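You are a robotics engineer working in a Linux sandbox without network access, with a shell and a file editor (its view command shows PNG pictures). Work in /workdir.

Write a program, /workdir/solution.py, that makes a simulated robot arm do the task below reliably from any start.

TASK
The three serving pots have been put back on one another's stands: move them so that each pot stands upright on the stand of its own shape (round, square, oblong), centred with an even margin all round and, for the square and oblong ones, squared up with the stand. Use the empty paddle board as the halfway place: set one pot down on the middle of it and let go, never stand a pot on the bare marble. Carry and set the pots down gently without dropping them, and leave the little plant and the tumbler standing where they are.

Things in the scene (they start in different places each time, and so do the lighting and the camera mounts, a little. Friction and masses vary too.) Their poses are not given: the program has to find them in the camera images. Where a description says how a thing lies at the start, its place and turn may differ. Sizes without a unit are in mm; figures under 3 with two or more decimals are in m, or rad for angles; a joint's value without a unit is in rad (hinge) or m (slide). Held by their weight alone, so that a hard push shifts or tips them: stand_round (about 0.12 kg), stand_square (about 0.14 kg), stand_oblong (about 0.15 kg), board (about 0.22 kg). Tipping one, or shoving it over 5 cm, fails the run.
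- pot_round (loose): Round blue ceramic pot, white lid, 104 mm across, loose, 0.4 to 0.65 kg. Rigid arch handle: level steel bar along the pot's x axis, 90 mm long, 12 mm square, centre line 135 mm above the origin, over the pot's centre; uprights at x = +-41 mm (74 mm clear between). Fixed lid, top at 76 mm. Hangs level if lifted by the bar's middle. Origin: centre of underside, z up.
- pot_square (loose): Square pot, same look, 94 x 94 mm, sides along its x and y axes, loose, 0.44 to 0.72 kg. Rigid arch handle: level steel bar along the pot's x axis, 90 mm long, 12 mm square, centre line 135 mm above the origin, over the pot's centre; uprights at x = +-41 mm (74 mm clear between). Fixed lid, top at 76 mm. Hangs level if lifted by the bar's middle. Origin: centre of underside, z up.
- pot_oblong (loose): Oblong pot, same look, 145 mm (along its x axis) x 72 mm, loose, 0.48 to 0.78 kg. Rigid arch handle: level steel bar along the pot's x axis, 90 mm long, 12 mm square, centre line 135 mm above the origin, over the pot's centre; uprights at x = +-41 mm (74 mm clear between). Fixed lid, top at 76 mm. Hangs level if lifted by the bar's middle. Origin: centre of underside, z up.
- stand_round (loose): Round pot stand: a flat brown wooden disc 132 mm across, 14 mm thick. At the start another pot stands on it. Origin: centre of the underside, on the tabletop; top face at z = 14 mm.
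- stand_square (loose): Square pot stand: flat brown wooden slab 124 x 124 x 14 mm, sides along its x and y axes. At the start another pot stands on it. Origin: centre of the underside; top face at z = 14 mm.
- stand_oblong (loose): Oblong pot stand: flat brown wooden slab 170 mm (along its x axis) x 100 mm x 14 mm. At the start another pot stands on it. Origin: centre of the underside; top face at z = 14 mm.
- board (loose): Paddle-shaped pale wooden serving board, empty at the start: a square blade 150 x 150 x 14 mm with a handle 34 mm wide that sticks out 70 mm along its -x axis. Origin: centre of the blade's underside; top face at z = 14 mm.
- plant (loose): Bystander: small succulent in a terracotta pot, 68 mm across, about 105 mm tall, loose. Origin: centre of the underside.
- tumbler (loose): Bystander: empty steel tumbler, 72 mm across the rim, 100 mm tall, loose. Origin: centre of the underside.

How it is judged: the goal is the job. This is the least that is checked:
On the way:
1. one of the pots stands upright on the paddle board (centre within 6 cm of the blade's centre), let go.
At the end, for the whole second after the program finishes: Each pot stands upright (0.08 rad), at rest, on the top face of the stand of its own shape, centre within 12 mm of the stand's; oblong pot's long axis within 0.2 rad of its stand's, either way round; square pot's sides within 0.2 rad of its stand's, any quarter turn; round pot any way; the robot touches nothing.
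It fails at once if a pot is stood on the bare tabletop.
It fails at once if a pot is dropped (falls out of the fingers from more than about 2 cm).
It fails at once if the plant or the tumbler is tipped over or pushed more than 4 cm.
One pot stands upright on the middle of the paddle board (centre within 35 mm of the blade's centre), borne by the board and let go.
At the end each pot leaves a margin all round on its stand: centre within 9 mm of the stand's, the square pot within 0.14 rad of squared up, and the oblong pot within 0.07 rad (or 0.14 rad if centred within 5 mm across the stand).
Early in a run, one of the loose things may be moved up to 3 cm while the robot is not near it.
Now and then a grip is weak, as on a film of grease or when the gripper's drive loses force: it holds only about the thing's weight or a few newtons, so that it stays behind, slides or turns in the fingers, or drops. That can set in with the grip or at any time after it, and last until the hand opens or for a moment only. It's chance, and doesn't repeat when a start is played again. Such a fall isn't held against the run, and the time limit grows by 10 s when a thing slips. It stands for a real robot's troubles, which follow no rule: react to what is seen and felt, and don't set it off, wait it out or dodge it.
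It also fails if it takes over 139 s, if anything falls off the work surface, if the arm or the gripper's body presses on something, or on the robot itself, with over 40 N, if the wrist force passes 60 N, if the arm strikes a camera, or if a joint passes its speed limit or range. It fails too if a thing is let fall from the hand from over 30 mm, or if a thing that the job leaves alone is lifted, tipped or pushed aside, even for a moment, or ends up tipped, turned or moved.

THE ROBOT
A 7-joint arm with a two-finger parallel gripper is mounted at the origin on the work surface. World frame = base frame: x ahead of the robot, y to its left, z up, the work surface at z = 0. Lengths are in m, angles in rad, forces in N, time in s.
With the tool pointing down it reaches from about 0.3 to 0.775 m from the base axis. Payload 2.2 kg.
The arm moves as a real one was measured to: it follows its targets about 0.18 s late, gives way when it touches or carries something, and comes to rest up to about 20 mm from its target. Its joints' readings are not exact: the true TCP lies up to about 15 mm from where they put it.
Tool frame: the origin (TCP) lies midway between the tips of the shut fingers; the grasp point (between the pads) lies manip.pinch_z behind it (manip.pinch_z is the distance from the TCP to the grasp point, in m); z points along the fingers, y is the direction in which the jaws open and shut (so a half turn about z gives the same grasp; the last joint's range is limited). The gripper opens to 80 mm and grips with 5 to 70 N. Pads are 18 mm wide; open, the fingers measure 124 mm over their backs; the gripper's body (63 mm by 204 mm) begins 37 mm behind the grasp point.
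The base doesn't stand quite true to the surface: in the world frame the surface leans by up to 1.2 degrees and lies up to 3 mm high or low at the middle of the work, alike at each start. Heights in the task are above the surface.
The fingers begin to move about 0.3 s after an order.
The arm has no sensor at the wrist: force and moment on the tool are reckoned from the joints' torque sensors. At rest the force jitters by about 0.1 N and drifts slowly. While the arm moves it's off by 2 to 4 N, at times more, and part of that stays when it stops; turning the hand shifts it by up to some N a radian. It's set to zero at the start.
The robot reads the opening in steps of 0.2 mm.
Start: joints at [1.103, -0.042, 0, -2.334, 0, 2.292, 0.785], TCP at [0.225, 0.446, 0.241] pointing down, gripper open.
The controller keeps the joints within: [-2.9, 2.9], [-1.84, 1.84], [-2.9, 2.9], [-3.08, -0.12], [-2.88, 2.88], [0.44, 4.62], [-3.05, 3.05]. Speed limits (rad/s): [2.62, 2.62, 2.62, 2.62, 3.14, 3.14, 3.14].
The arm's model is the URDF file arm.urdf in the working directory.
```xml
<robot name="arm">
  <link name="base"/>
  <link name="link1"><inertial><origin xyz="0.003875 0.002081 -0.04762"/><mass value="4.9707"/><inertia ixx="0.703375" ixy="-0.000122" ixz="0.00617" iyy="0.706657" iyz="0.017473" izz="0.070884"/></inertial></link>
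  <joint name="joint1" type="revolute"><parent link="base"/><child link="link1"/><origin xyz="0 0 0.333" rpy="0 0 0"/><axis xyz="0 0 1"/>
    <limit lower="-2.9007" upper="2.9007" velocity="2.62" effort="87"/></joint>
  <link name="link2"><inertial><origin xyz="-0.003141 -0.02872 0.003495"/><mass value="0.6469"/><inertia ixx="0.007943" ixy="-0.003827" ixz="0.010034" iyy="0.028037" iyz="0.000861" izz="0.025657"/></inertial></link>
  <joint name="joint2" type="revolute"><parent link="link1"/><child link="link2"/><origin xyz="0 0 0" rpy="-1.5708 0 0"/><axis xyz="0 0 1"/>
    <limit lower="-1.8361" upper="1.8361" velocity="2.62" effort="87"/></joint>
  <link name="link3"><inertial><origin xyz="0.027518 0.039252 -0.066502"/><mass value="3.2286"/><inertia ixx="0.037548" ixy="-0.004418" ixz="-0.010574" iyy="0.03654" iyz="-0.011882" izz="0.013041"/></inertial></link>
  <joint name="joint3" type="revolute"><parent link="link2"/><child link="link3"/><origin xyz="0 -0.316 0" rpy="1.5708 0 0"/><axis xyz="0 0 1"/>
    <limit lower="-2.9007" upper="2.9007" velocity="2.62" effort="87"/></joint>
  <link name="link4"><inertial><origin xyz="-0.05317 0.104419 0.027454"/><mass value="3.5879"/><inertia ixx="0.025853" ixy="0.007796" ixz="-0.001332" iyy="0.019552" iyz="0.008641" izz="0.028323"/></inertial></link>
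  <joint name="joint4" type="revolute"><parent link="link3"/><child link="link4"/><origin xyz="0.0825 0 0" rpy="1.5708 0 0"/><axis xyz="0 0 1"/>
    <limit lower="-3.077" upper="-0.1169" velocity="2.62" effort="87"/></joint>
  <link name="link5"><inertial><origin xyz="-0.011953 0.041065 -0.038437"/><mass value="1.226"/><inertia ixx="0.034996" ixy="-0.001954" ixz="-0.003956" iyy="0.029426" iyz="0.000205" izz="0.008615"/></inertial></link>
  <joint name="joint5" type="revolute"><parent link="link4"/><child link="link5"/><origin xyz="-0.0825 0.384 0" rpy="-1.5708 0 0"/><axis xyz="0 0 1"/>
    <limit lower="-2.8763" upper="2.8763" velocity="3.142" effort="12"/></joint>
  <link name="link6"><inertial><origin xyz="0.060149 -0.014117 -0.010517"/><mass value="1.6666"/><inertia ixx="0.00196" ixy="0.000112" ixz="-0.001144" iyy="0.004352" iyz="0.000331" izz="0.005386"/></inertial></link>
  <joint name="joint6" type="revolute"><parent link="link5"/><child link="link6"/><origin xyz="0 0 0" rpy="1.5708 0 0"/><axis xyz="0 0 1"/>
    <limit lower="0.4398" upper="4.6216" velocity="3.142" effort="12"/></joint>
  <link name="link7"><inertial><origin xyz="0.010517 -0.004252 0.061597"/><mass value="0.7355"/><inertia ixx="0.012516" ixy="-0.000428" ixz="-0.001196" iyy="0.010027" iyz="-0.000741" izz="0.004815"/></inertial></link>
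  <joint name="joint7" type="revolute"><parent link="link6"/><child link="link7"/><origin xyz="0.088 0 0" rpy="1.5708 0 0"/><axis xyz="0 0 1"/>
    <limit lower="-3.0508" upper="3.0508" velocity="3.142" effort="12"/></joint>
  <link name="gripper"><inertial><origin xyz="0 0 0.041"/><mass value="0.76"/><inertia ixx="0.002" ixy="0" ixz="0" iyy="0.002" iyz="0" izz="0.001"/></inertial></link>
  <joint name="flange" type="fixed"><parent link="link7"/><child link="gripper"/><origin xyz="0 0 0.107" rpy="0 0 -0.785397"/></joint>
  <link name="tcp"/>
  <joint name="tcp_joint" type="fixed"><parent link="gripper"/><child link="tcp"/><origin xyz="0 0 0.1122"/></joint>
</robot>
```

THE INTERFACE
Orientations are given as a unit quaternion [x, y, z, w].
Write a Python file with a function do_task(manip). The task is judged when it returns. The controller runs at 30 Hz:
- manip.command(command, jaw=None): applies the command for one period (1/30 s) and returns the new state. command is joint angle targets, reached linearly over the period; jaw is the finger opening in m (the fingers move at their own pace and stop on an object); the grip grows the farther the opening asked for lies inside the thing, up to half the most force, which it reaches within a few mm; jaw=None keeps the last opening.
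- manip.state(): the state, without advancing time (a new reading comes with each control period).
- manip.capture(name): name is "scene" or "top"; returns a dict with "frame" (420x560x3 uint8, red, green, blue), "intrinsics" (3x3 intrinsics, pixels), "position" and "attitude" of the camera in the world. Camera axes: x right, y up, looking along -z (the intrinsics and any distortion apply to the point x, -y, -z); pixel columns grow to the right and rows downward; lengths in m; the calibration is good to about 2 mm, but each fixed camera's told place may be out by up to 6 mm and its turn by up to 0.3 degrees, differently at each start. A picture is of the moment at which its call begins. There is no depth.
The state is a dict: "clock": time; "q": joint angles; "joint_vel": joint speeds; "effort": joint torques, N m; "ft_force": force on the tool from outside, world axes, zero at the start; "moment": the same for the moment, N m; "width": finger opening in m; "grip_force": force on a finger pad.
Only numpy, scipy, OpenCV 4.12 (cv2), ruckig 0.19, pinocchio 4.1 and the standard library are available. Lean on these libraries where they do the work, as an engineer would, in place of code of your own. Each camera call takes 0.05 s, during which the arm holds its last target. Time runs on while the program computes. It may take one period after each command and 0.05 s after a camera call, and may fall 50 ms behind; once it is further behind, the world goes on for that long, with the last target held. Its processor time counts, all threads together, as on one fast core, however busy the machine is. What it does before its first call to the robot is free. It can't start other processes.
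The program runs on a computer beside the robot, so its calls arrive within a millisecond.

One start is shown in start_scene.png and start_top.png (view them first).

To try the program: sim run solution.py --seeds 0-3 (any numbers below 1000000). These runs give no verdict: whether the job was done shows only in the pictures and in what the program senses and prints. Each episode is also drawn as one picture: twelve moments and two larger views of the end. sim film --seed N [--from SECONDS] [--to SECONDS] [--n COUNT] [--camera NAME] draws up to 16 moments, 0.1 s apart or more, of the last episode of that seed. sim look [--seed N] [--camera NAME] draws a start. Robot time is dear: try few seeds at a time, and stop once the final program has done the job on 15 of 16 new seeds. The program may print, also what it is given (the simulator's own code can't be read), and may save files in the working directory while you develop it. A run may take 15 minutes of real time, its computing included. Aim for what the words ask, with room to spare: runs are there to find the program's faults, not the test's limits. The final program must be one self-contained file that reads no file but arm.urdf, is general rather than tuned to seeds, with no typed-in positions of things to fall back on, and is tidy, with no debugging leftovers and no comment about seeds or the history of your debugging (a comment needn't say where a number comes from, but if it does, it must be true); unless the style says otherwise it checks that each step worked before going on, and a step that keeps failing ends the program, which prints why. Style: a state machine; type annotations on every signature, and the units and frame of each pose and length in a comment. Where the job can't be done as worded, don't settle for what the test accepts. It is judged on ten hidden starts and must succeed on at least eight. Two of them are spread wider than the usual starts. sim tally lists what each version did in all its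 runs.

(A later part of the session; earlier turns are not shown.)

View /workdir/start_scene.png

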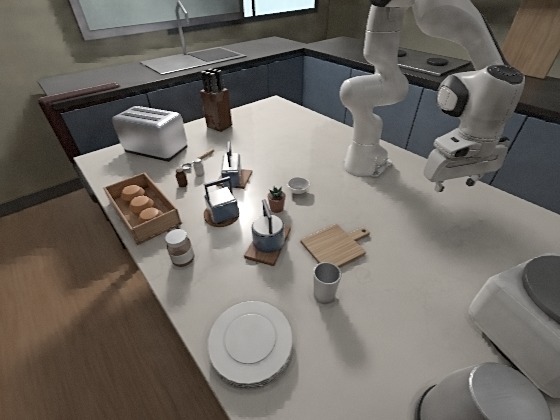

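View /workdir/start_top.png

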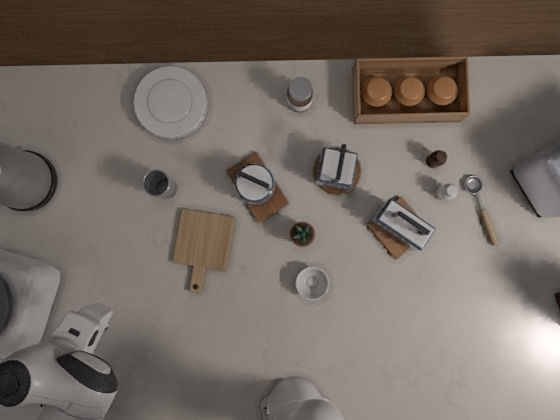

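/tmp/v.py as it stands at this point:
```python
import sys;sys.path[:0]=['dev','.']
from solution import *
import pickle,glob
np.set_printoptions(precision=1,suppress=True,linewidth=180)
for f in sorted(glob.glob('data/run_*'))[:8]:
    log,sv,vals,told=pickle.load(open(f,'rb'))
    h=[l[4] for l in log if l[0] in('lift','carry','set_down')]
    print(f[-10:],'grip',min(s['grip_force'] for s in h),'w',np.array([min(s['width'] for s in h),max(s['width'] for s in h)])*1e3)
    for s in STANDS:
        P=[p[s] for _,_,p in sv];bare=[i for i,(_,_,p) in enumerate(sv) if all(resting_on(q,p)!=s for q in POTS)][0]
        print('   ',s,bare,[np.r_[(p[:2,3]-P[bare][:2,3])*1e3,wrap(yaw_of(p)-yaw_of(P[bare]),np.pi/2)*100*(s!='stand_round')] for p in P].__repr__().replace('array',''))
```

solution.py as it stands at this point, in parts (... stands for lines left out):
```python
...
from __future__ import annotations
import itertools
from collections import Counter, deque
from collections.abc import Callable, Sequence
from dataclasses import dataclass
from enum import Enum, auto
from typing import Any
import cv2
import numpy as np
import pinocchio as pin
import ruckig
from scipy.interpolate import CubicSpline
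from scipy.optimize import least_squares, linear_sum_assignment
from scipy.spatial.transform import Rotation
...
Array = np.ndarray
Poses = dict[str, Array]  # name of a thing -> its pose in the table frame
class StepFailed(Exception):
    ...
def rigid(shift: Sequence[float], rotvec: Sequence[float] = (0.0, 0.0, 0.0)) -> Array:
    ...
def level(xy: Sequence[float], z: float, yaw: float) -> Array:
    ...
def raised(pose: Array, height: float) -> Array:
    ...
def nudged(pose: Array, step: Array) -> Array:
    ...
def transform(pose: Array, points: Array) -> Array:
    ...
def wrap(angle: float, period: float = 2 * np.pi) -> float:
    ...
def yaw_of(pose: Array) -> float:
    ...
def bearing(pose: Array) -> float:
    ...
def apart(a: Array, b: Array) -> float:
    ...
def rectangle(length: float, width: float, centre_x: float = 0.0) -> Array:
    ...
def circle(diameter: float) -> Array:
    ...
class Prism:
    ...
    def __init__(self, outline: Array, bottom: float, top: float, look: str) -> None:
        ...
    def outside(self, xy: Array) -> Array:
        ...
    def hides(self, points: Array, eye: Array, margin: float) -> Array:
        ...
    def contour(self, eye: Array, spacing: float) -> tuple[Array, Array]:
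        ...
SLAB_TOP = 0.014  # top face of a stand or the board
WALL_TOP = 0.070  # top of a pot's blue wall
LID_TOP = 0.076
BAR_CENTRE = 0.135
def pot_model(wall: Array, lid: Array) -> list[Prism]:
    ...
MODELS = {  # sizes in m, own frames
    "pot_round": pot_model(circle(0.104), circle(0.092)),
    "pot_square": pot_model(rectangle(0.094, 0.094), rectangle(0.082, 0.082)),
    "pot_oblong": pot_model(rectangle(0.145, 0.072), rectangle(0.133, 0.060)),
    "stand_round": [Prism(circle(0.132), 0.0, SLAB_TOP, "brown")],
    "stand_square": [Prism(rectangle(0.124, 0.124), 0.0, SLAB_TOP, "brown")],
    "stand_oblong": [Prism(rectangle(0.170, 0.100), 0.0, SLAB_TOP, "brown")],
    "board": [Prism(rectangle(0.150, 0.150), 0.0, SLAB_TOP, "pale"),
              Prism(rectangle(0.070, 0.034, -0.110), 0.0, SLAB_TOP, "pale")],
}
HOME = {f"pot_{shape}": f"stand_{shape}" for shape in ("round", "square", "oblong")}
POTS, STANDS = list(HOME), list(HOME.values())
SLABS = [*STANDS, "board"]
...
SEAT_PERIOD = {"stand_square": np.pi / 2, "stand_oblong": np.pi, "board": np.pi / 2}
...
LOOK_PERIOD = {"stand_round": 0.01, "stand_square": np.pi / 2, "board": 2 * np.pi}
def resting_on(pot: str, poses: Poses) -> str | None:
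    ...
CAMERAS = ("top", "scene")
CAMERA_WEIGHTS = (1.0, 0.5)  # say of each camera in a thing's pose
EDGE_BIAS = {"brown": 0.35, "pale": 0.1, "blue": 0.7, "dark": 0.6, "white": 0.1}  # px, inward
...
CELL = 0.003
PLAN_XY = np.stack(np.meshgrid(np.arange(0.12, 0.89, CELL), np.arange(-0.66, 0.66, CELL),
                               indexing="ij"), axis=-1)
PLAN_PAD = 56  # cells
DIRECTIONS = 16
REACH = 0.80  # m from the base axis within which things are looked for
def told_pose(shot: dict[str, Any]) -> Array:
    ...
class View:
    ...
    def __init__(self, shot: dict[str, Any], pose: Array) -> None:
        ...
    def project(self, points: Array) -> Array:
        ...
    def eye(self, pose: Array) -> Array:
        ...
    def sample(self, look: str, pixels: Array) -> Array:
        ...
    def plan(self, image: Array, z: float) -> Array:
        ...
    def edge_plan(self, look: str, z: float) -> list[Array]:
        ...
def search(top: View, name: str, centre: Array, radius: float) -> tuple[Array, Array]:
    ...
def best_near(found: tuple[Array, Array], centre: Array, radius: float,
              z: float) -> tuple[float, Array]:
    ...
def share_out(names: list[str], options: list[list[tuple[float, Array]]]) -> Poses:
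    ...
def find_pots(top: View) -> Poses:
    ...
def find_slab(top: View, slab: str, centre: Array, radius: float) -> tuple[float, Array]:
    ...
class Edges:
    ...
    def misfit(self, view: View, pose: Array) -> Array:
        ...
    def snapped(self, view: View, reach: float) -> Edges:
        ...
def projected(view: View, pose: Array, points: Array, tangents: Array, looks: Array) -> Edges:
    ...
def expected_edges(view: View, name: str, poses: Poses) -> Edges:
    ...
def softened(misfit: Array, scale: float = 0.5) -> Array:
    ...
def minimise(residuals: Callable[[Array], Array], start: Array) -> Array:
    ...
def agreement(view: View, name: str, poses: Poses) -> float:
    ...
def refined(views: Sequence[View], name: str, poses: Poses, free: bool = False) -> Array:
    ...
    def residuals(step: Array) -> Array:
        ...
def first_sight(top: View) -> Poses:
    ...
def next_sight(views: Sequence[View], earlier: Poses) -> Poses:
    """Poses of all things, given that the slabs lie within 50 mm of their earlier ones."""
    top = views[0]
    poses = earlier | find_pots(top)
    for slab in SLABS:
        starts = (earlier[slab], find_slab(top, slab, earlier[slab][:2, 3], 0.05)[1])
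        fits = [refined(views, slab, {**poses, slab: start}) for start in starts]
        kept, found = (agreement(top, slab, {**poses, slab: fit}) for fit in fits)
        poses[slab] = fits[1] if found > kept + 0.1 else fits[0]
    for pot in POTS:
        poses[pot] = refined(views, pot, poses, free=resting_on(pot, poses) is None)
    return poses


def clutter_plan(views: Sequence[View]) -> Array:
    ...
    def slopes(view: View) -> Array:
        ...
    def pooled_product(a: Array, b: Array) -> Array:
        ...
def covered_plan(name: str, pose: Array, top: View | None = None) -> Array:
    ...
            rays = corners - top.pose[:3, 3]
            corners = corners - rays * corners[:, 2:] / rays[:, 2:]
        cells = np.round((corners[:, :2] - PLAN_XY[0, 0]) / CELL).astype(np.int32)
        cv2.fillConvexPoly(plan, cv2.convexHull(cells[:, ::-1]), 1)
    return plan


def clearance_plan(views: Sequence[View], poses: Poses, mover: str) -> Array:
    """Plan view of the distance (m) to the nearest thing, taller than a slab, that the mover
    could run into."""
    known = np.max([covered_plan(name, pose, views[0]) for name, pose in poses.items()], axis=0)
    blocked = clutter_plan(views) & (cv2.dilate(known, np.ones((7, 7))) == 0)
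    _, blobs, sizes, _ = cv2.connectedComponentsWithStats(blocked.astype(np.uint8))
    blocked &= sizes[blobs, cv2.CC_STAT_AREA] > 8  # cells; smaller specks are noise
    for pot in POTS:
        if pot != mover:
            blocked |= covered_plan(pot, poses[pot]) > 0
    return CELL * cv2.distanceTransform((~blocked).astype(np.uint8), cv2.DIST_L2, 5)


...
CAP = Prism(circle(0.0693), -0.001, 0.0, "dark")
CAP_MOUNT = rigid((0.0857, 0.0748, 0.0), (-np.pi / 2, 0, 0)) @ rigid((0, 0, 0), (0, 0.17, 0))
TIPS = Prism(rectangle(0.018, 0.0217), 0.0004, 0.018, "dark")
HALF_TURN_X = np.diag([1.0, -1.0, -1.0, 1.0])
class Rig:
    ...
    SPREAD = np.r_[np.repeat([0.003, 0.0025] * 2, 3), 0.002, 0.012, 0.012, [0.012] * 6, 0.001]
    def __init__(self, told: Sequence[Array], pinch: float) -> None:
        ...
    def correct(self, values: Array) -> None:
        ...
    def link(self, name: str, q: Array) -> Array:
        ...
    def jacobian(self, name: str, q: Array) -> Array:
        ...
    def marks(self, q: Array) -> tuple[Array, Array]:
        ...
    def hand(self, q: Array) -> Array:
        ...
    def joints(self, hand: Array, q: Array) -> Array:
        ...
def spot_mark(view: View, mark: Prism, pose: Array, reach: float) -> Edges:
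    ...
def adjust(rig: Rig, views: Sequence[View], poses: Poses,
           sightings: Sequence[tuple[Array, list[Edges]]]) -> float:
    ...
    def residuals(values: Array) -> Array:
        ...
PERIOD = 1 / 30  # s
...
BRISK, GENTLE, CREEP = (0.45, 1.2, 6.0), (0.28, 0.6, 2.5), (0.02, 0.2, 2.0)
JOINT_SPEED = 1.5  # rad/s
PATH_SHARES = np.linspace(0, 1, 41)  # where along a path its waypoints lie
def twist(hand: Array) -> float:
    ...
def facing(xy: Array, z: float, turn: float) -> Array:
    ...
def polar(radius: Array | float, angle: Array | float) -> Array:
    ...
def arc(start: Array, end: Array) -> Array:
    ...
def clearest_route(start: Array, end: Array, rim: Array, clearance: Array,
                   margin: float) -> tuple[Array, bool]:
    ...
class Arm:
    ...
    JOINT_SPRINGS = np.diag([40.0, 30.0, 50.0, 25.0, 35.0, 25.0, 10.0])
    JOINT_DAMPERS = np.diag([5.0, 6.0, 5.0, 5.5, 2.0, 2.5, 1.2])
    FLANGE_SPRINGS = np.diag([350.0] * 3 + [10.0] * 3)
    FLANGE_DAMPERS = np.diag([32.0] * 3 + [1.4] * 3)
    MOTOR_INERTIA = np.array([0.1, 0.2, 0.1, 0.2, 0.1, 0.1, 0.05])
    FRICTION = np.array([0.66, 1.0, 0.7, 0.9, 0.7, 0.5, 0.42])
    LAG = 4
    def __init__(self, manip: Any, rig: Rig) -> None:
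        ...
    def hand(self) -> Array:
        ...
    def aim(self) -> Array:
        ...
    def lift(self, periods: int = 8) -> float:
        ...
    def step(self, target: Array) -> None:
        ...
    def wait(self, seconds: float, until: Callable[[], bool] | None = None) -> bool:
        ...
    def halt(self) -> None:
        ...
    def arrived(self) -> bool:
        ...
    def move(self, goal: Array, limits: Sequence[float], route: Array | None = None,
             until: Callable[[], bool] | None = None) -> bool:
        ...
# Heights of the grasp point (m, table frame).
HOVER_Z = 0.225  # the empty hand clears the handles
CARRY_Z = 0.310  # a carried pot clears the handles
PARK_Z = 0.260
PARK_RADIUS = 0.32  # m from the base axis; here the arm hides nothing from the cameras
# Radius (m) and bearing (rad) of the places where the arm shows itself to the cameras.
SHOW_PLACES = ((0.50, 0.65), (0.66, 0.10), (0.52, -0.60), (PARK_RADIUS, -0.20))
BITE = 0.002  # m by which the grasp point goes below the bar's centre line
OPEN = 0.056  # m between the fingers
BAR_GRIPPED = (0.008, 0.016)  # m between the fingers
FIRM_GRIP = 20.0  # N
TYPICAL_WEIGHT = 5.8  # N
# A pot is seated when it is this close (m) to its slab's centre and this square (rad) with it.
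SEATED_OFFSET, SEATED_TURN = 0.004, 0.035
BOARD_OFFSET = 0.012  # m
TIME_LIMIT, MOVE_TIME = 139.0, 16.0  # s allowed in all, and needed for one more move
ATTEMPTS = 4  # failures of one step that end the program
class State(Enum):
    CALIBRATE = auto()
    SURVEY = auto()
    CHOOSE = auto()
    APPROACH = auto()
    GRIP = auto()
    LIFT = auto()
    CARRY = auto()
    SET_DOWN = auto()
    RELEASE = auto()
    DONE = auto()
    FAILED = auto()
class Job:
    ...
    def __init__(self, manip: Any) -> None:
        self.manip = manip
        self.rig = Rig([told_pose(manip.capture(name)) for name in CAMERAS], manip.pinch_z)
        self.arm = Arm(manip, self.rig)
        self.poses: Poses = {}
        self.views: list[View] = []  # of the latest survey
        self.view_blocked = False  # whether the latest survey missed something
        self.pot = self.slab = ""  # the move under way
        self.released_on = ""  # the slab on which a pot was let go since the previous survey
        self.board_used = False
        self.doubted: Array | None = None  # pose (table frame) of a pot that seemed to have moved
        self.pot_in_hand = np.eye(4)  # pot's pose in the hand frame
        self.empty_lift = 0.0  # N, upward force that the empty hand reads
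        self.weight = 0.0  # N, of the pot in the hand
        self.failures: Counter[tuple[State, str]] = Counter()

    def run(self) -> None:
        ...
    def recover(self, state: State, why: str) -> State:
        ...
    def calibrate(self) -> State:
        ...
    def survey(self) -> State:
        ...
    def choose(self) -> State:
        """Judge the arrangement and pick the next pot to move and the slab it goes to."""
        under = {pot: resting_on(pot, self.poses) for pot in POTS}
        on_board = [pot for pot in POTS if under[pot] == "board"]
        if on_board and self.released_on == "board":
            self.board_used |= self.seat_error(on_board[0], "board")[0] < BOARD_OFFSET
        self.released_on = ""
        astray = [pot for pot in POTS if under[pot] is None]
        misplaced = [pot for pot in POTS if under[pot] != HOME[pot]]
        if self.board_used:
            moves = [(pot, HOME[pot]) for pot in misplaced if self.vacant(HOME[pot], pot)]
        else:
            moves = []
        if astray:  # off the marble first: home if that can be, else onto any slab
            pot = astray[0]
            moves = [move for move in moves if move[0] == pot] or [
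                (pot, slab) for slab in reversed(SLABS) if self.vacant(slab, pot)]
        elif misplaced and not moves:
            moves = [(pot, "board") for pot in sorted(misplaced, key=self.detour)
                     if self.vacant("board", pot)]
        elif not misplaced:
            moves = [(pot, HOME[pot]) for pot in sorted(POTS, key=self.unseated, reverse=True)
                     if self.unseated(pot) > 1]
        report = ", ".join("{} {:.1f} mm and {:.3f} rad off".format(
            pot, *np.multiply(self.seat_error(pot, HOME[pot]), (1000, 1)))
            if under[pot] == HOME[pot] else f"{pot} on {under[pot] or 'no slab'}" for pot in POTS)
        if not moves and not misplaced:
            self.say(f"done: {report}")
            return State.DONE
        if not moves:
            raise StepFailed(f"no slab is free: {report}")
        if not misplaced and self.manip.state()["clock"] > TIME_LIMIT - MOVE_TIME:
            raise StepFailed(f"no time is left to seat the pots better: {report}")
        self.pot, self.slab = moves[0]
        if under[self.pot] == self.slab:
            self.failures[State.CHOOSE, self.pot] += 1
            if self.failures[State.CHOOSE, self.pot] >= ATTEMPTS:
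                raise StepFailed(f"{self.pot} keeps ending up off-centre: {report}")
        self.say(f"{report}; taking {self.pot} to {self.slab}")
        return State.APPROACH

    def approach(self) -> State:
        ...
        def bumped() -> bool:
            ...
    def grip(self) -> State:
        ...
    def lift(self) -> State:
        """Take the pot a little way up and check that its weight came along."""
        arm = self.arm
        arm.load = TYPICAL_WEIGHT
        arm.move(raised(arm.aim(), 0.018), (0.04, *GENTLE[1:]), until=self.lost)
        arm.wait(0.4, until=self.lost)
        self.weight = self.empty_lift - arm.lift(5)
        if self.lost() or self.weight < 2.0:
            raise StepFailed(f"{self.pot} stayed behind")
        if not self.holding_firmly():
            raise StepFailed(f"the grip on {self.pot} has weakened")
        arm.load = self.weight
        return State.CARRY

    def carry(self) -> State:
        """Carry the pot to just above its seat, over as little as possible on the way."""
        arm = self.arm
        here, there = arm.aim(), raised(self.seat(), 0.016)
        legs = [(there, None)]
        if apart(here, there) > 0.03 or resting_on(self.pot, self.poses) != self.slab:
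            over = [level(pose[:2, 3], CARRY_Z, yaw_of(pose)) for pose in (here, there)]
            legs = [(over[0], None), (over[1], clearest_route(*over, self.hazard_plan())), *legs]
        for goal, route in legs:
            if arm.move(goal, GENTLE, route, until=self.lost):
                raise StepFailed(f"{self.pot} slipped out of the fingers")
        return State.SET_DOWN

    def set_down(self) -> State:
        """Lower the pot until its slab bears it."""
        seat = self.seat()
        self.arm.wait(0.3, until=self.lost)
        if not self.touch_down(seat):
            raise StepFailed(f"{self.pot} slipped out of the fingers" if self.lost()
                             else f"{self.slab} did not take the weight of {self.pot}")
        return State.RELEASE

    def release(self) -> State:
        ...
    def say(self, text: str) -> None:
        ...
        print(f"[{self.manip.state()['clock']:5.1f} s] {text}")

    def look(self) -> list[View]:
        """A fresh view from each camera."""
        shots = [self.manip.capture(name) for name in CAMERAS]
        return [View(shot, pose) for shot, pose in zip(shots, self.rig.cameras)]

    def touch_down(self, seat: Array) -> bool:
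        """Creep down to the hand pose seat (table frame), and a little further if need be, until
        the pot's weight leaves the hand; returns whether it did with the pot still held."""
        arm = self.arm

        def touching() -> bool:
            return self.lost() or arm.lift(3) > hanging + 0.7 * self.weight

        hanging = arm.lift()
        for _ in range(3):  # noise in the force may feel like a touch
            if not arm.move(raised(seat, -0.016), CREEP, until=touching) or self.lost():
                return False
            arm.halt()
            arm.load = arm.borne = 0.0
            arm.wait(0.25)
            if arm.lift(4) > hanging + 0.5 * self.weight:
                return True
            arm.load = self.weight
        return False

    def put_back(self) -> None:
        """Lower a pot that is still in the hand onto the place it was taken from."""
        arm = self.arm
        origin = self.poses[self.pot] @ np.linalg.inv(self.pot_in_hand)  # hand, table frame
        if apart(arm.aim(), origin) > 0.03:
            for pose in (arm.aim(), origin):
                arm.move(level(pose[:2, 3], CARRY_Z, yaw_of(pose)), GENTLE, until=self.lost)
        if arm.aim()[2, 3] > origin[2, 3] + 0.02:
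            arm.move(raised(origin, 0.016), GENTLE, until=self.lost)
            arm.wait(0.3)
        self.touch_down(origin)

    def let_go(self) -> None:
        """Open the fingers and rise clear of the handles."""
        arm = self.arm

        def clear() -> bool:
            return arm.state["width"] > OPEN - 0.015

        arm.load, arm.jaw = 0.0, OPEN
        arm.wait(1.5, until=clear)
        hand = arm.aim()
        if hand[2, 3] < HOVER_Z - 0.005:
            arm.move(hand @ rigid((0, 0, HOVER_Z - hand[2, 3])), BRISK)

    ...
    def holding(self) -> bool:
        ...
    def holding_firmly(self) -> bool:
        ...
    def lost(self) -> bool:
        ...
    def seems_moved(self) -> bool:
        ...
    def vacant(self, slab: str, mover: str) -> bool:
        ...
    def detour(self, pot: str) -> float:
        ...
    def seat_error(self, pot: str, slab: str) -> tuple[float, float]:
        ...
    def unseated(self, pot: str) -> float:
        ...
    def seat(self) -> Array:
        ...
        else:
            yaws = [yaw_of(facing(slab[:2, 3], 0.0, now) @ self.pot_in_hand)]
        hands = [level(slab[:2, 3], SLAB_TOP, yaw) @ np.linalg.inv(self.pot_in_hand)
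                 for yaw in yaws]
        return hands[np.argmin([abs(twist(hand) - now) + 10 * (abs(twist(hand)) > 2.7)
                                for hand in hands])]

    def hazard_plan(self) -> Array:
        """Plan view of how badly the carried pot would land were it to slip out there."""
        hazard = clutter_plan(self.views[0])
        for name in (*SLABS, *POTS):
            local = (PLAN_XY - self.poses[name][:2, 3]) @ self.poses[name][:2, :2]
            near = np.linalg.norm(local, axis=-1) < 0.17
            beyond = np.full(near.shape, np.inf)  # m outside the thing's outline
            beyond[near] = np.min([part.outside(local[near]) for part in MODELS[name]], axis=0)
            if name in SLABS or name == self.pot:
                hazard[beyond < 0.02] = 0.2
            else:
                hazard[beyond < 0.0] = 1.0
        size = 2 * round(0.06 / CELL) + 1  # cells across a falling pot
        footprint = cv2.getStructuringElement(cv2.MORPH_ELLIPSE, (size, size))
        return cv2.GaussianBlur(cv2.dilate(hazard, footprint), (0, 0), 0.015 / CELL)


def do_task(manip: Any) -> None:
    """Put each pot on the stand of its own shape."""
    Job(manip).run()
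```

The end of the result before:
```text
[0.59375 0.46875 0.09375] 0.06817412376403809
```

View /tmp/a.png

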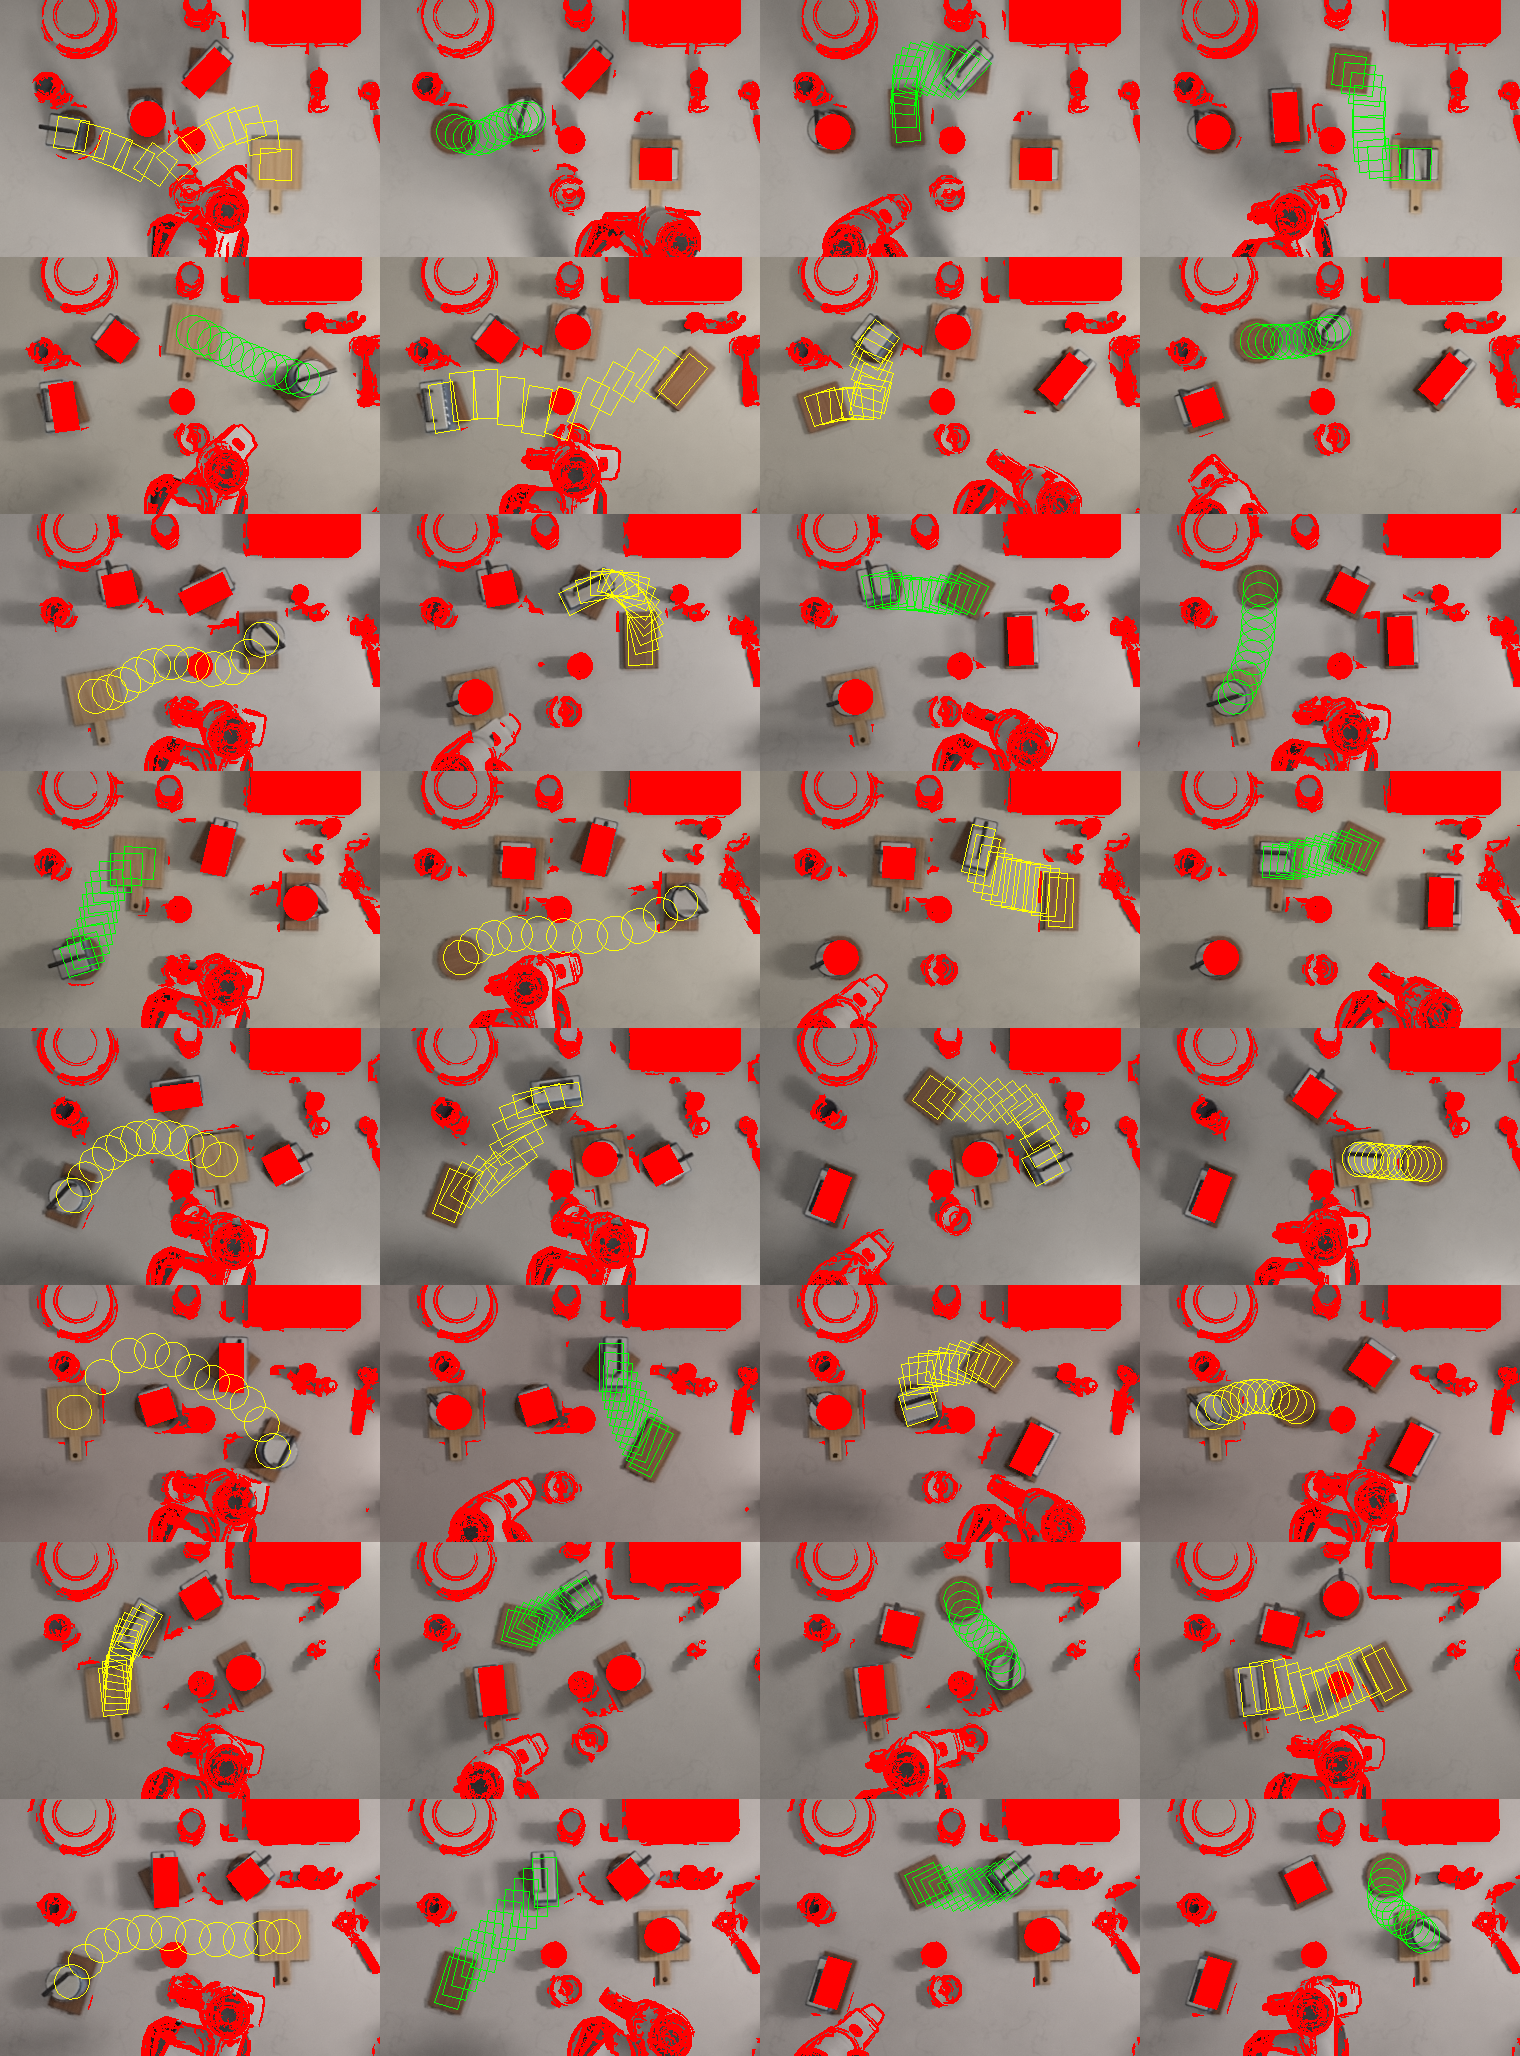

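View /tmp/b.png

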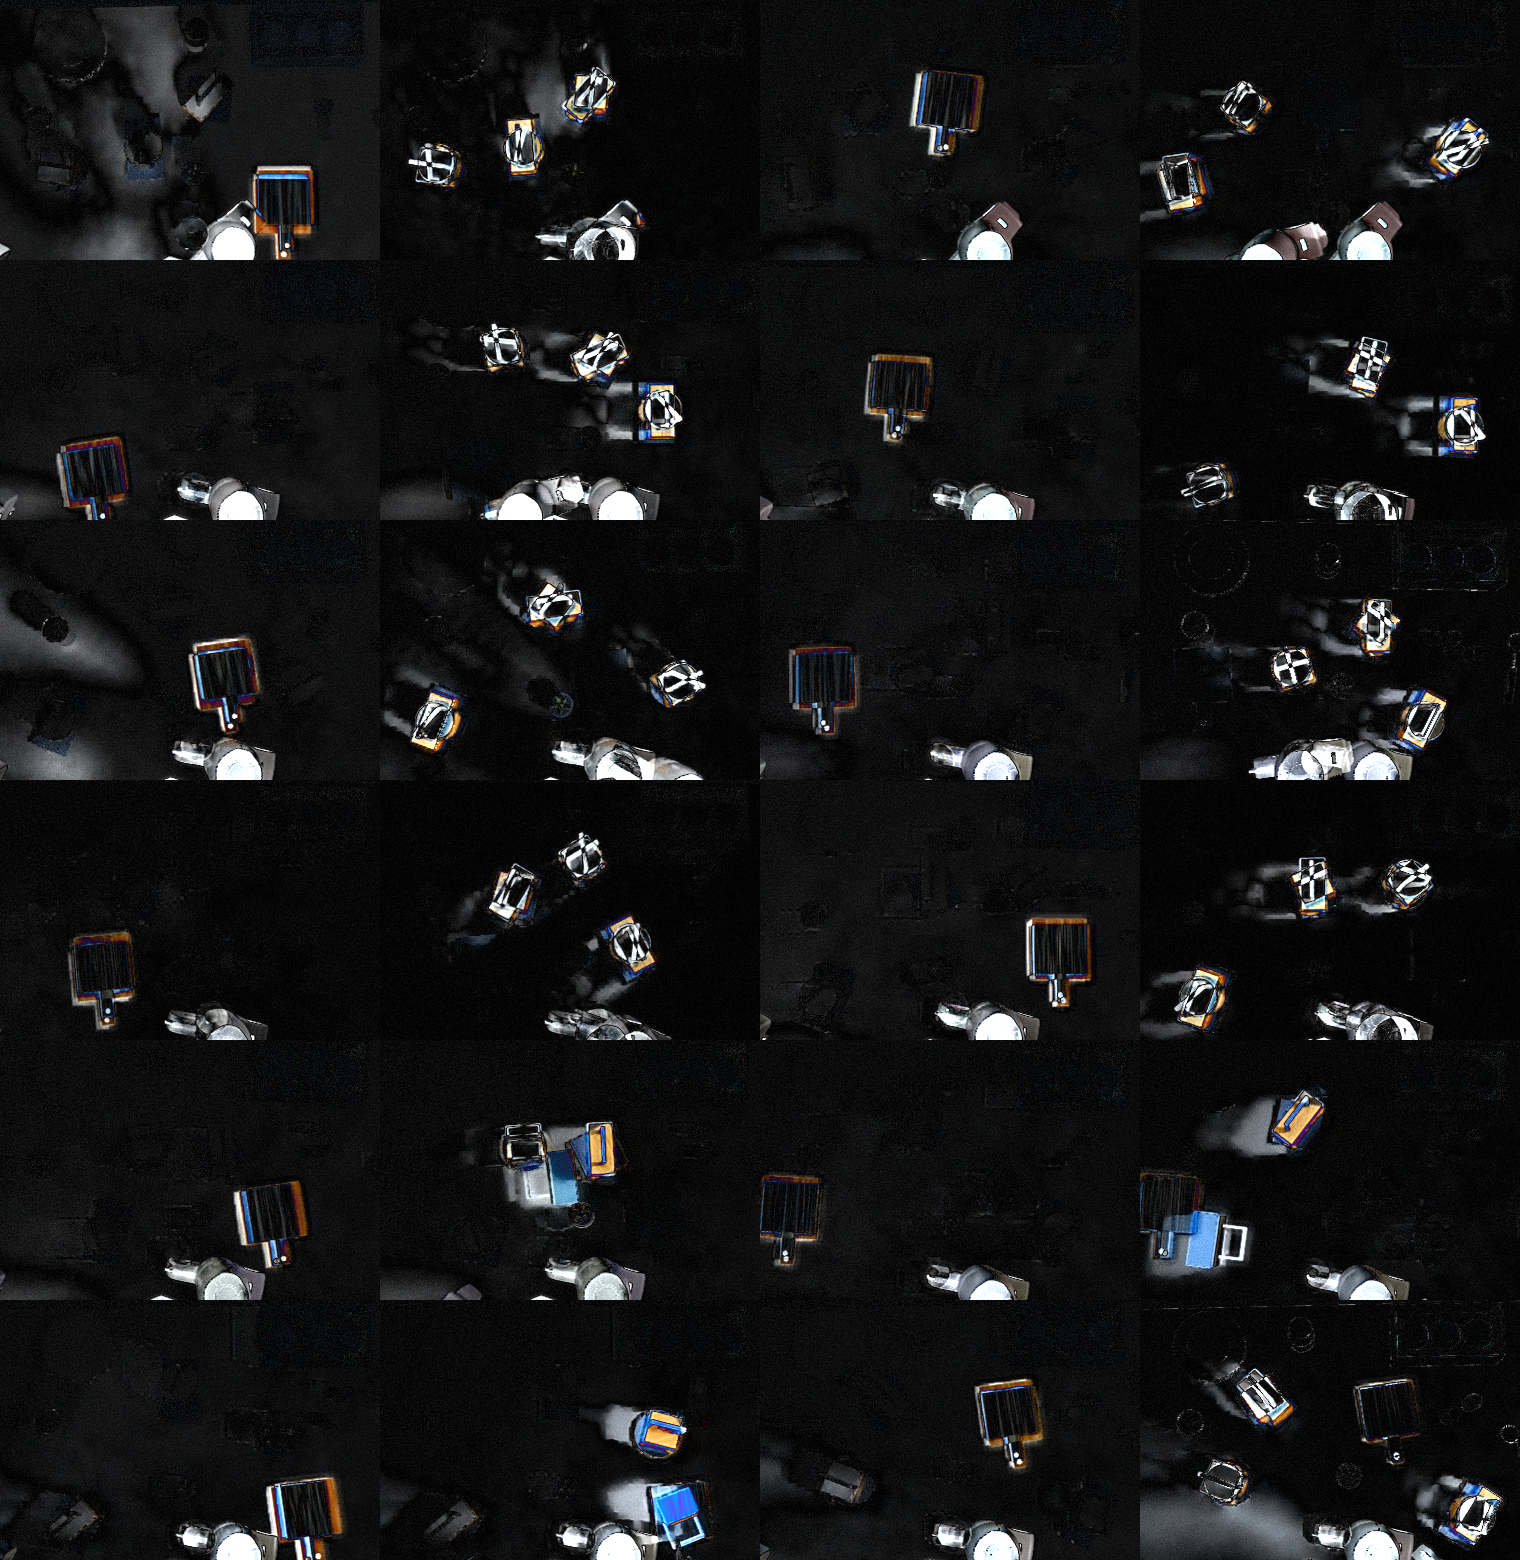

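```bash
cd /workdir; python3 - <<'E'
s=open('solution.py').read()
a=s.index("    known = np.max([covered_plan");b=s.index("    for pot in POTS:\n        if pot != mover:")
s=s[:a]+'''    known = np.max([covered_plan(name, pose, views[0]) for name, pose in poses.items()], axis=0)
    known = grown(known, 0.012)
    _, blobs, stats, _ = cv2.connectedComponentsWithStats(np.uint8(clutter_plan(views) & ~known))
    sizes = stats[blobs, cv2.CC_STAT_AREA] * (blobs > 0)  # cells
    # Specks are noise, whereas a large blob may go on behind a pot or up to a slab.
    blocked = (sizes > 8) | (grown(sizes > 100, 0.021) & known)
'''+s[b:]
s=s.replace('''def clearance_plan(''','''def grown(plan: Array, reach: float) -> Array:
    """Plan view that is true within reach (m) of where the given one is."""
    disc = cv2.getStructuringElement(cv2.MORPH_ELLIPSE, (2 * round(reach / CELL) + 1,) * 2)
    return cv2.dilate(plan.astype(np.uint8), disc) > 0


def clearance_plan(''')
a=s.index("    def hazard_plan(");b=s.index("def do_task(")
s=s[:a].rstrip()+"\n\n\n"+s[b:]
a=s.index("    def carry(self)");b=s.index("    def set_down(")
s=s[:a]+'''    def carry(self) -> State:
        """Carry the pot to just above its seat: low where the way is clear, so that it would not
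        fall far, and otherwise above everything but over as little as possible."""
        here, there = self.arm.aim(), raised(self.seat(), LIFT_OFF)
        wall = MODELS[self.pot][0].contour(np.array([0.0, 0.0, 1.0]), 0.012)[0]
        rim = transform(self.pot_in_hand, np.vstack([wall, np.zeros(3)]))[:, :2]
        route, clear = clearest_route(here, there, rim, self.clearance, CARRY_MARGIN)
        low = clear or resting_on(self.pot, self.poses) == self.slab
        self.bring(there, there[2, 3] if low else CARRY_Z, route)
        if self.lost():
            raise StepFailed(f"{self.pot} slipped out of the fingers")
        return State.SET_DOWN

'''+s[b:]
a=s.index("    def put_back(");b=s.index("    def let_go(")
s=s[:a]+'''    def put_back(self) -> None:
        """Lower a pot that is still in the hand onto the place it was taken from."""
        arm = self.arm
        origin = self.poses[self.pot] @ np.linalg.inv(self.pot_in_hand)  # hand, table frame
        if apart(arm.aim(), origin) > 0.03:
            self.bring(raised(origin, LIFT_OFF), CARRY_Z)
            arm.wait(0.3)
        self.touch_down(origin)

'''+s[b:]
s=s.replace('''    def touch_down(''','''    def bring(self, goal: Array, z: float, route: Array | None = None) -> None:
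        """Take the held pot up to hand height z (m), across over route (m) and down to the hand
        pose goal, all in the table frame. Stops if the pot is lost."""
        up, across = (level(pose[:2, 3], z, yaw_of(pose)) for pose in (self.arm.aim(), goal))
        for pose, way in ((up, None), (across, route), (goal, None)):
            needed = not np.allclose(pose, self.arm.aim(), atol=0.002)
            if needed and self.arm.move(pose, GENTLE, way, until=self.lost):
                return

    def touch_down(''')
s=s.replace("raised(arm.aim(), 0.018), (0.04, *GENTLE[1:])","raised(arm.aim(), LIFT_OFF), (0.04, *GENTLE[1:])")
s=s.replace('''BITE = 0.002''','''LIFT_OFF = 0.018  # m under a pot when it is weighed, carried low or about to be set down
CARRY_MARGIN = 0.018  # m round a pot that is carried low
BITE = 0.002''')
s=s.replace('''        self.say(f"{report}; taking''','''        self.clearance = clearance_plan(self.views, self.poses, self.pot)
        self.say(f"{report}; taking''')
s=s.replace('''        self.released_on = ""  # the slab''','''        self.clearance = np.zeros(PLAN_XY.shape[:2])  # m, plan view of the room for that move
        self.released_on = ""  # the slab''')
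s=s.replace("raised(seat, -0.016), CREEP","raised(seat, -0.018), CREEP")
open('solution.py','w').write(s)
E
cat > /tmp/v.py <<'E'
import pickle,glob,cv2,numpy as np
np.set_printoptions(precision=2,suppress=True,linewidth=200)
for f in sorted(glob.glob('data/run_*')):
    log,sv,vals,told=pickle.load(open(f,'rb'));o=[]
    for n,sl in(('top',np.s_[40:135,330:490]),('scene',np.s_[10:140,20:260])):
        g=[cv2.cvtColor(s[1][n]['frame'],cv2.COLOR_RGB2GRAY)[sl].astype(np.float32) for s in sv]
        o.append(np.array([cv2.findTransformECC(g[0],x,np.eye(2,3,dtype=np.float32),cv2.MOTION_TRANSLATION)[1][:,2] for x in g[1:5]]).ravel())
    print(*o,np.ptp([s[1]['top']['position'] for s in sv],axis=0))
E
python3 /tmp/v.py; python3 /tmp/r.py
```

```text
[-0.2  -0.01 -0.    0.02 -0.01  0.02 -0.    0.01] [ 0.01 -0.06 -0.   -0.06  0.02 -0.06 -0.01  0.  ] [0. 0. 0.]
[ 0.01  0.01 -0.01  0.01 -0.01  0.02  0.    0.03] [0.   0.   0.   0.01 0.01 0.   0.01 0.  ] [0. 0. 0.]
[ 0.    0.02 -0.    0.01  0.01 -0.02  0.04 -0.01] [-0.01  0.01 -0.01  0.   -0.02  0.   -0.01  0.  ] [0. 0. 0.]
[ 0.    0.01  0.   -0.01  0.   -0.01 -0.01 -0.01] [ 0.01  0.    0.   -0.01  0.    0.    0.01  0.  ] [0. 0. 0.]
[-0.   -0.01  0.01  0.   -0.    0.   -0.   -0.  ] [-0.   -0.   -0.01  0.01 -0.01 -0.   -0.01  0.  ] [0. 0. 0.]
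[-0.01 -0.02 -0.03  0.05  0.   -0.02 -0.02  0.06] [-0.03  0.08 -0.03  0.08  0.01 -0.   -0.02  0.07] [0. 0. 0.]
[ 0.01  0.01  0.   -0.   -0.    0.01 -0.   -0.01] [ 0.    0.    0.    0.   -0.01 -0.01 -0.01 -0.01] [0. 0. 0.]
[ 0.02  0.01  0.01  0.01 -0.    0.02 -0.    0.01] [ 0.01  0.    0.01  0.01  0.01  0.01 -0.01  0.  ] [0. 0. 0.]
[ 0.01 -0.01  0.02 -0.02  0.01 -0.    0.02 -0.03] [ 0.    0.    0.    0.   -0.01  0.    0.    0.  ] [0. 0. 0.]
[-0.    0.01  0.    0.01  0.    0.   -0.01  0.01] [ 0.01  0.   -0.    0.   -0.   -0.   -0.    0.  ] [0. 0. 0.]
[ 0.01 -0.   -0.03  0.   -0.03  0.06 -0.03  0.01] [ 0.03 -0.    0.03 -0.   -0.01  0.07  0.02 -0.  ] [0. 0. 0.]
[-0.   -0.    0.    0.01  0.02 -0.02  0.01 -0.02] [-0.06  0.01 -0.05  0.01 -0.    0.    0.    0.01] [0. 0. 0.]
[0.4375  0.375   0.03125] 0.07100081443786621
```

View /tmp/a.png

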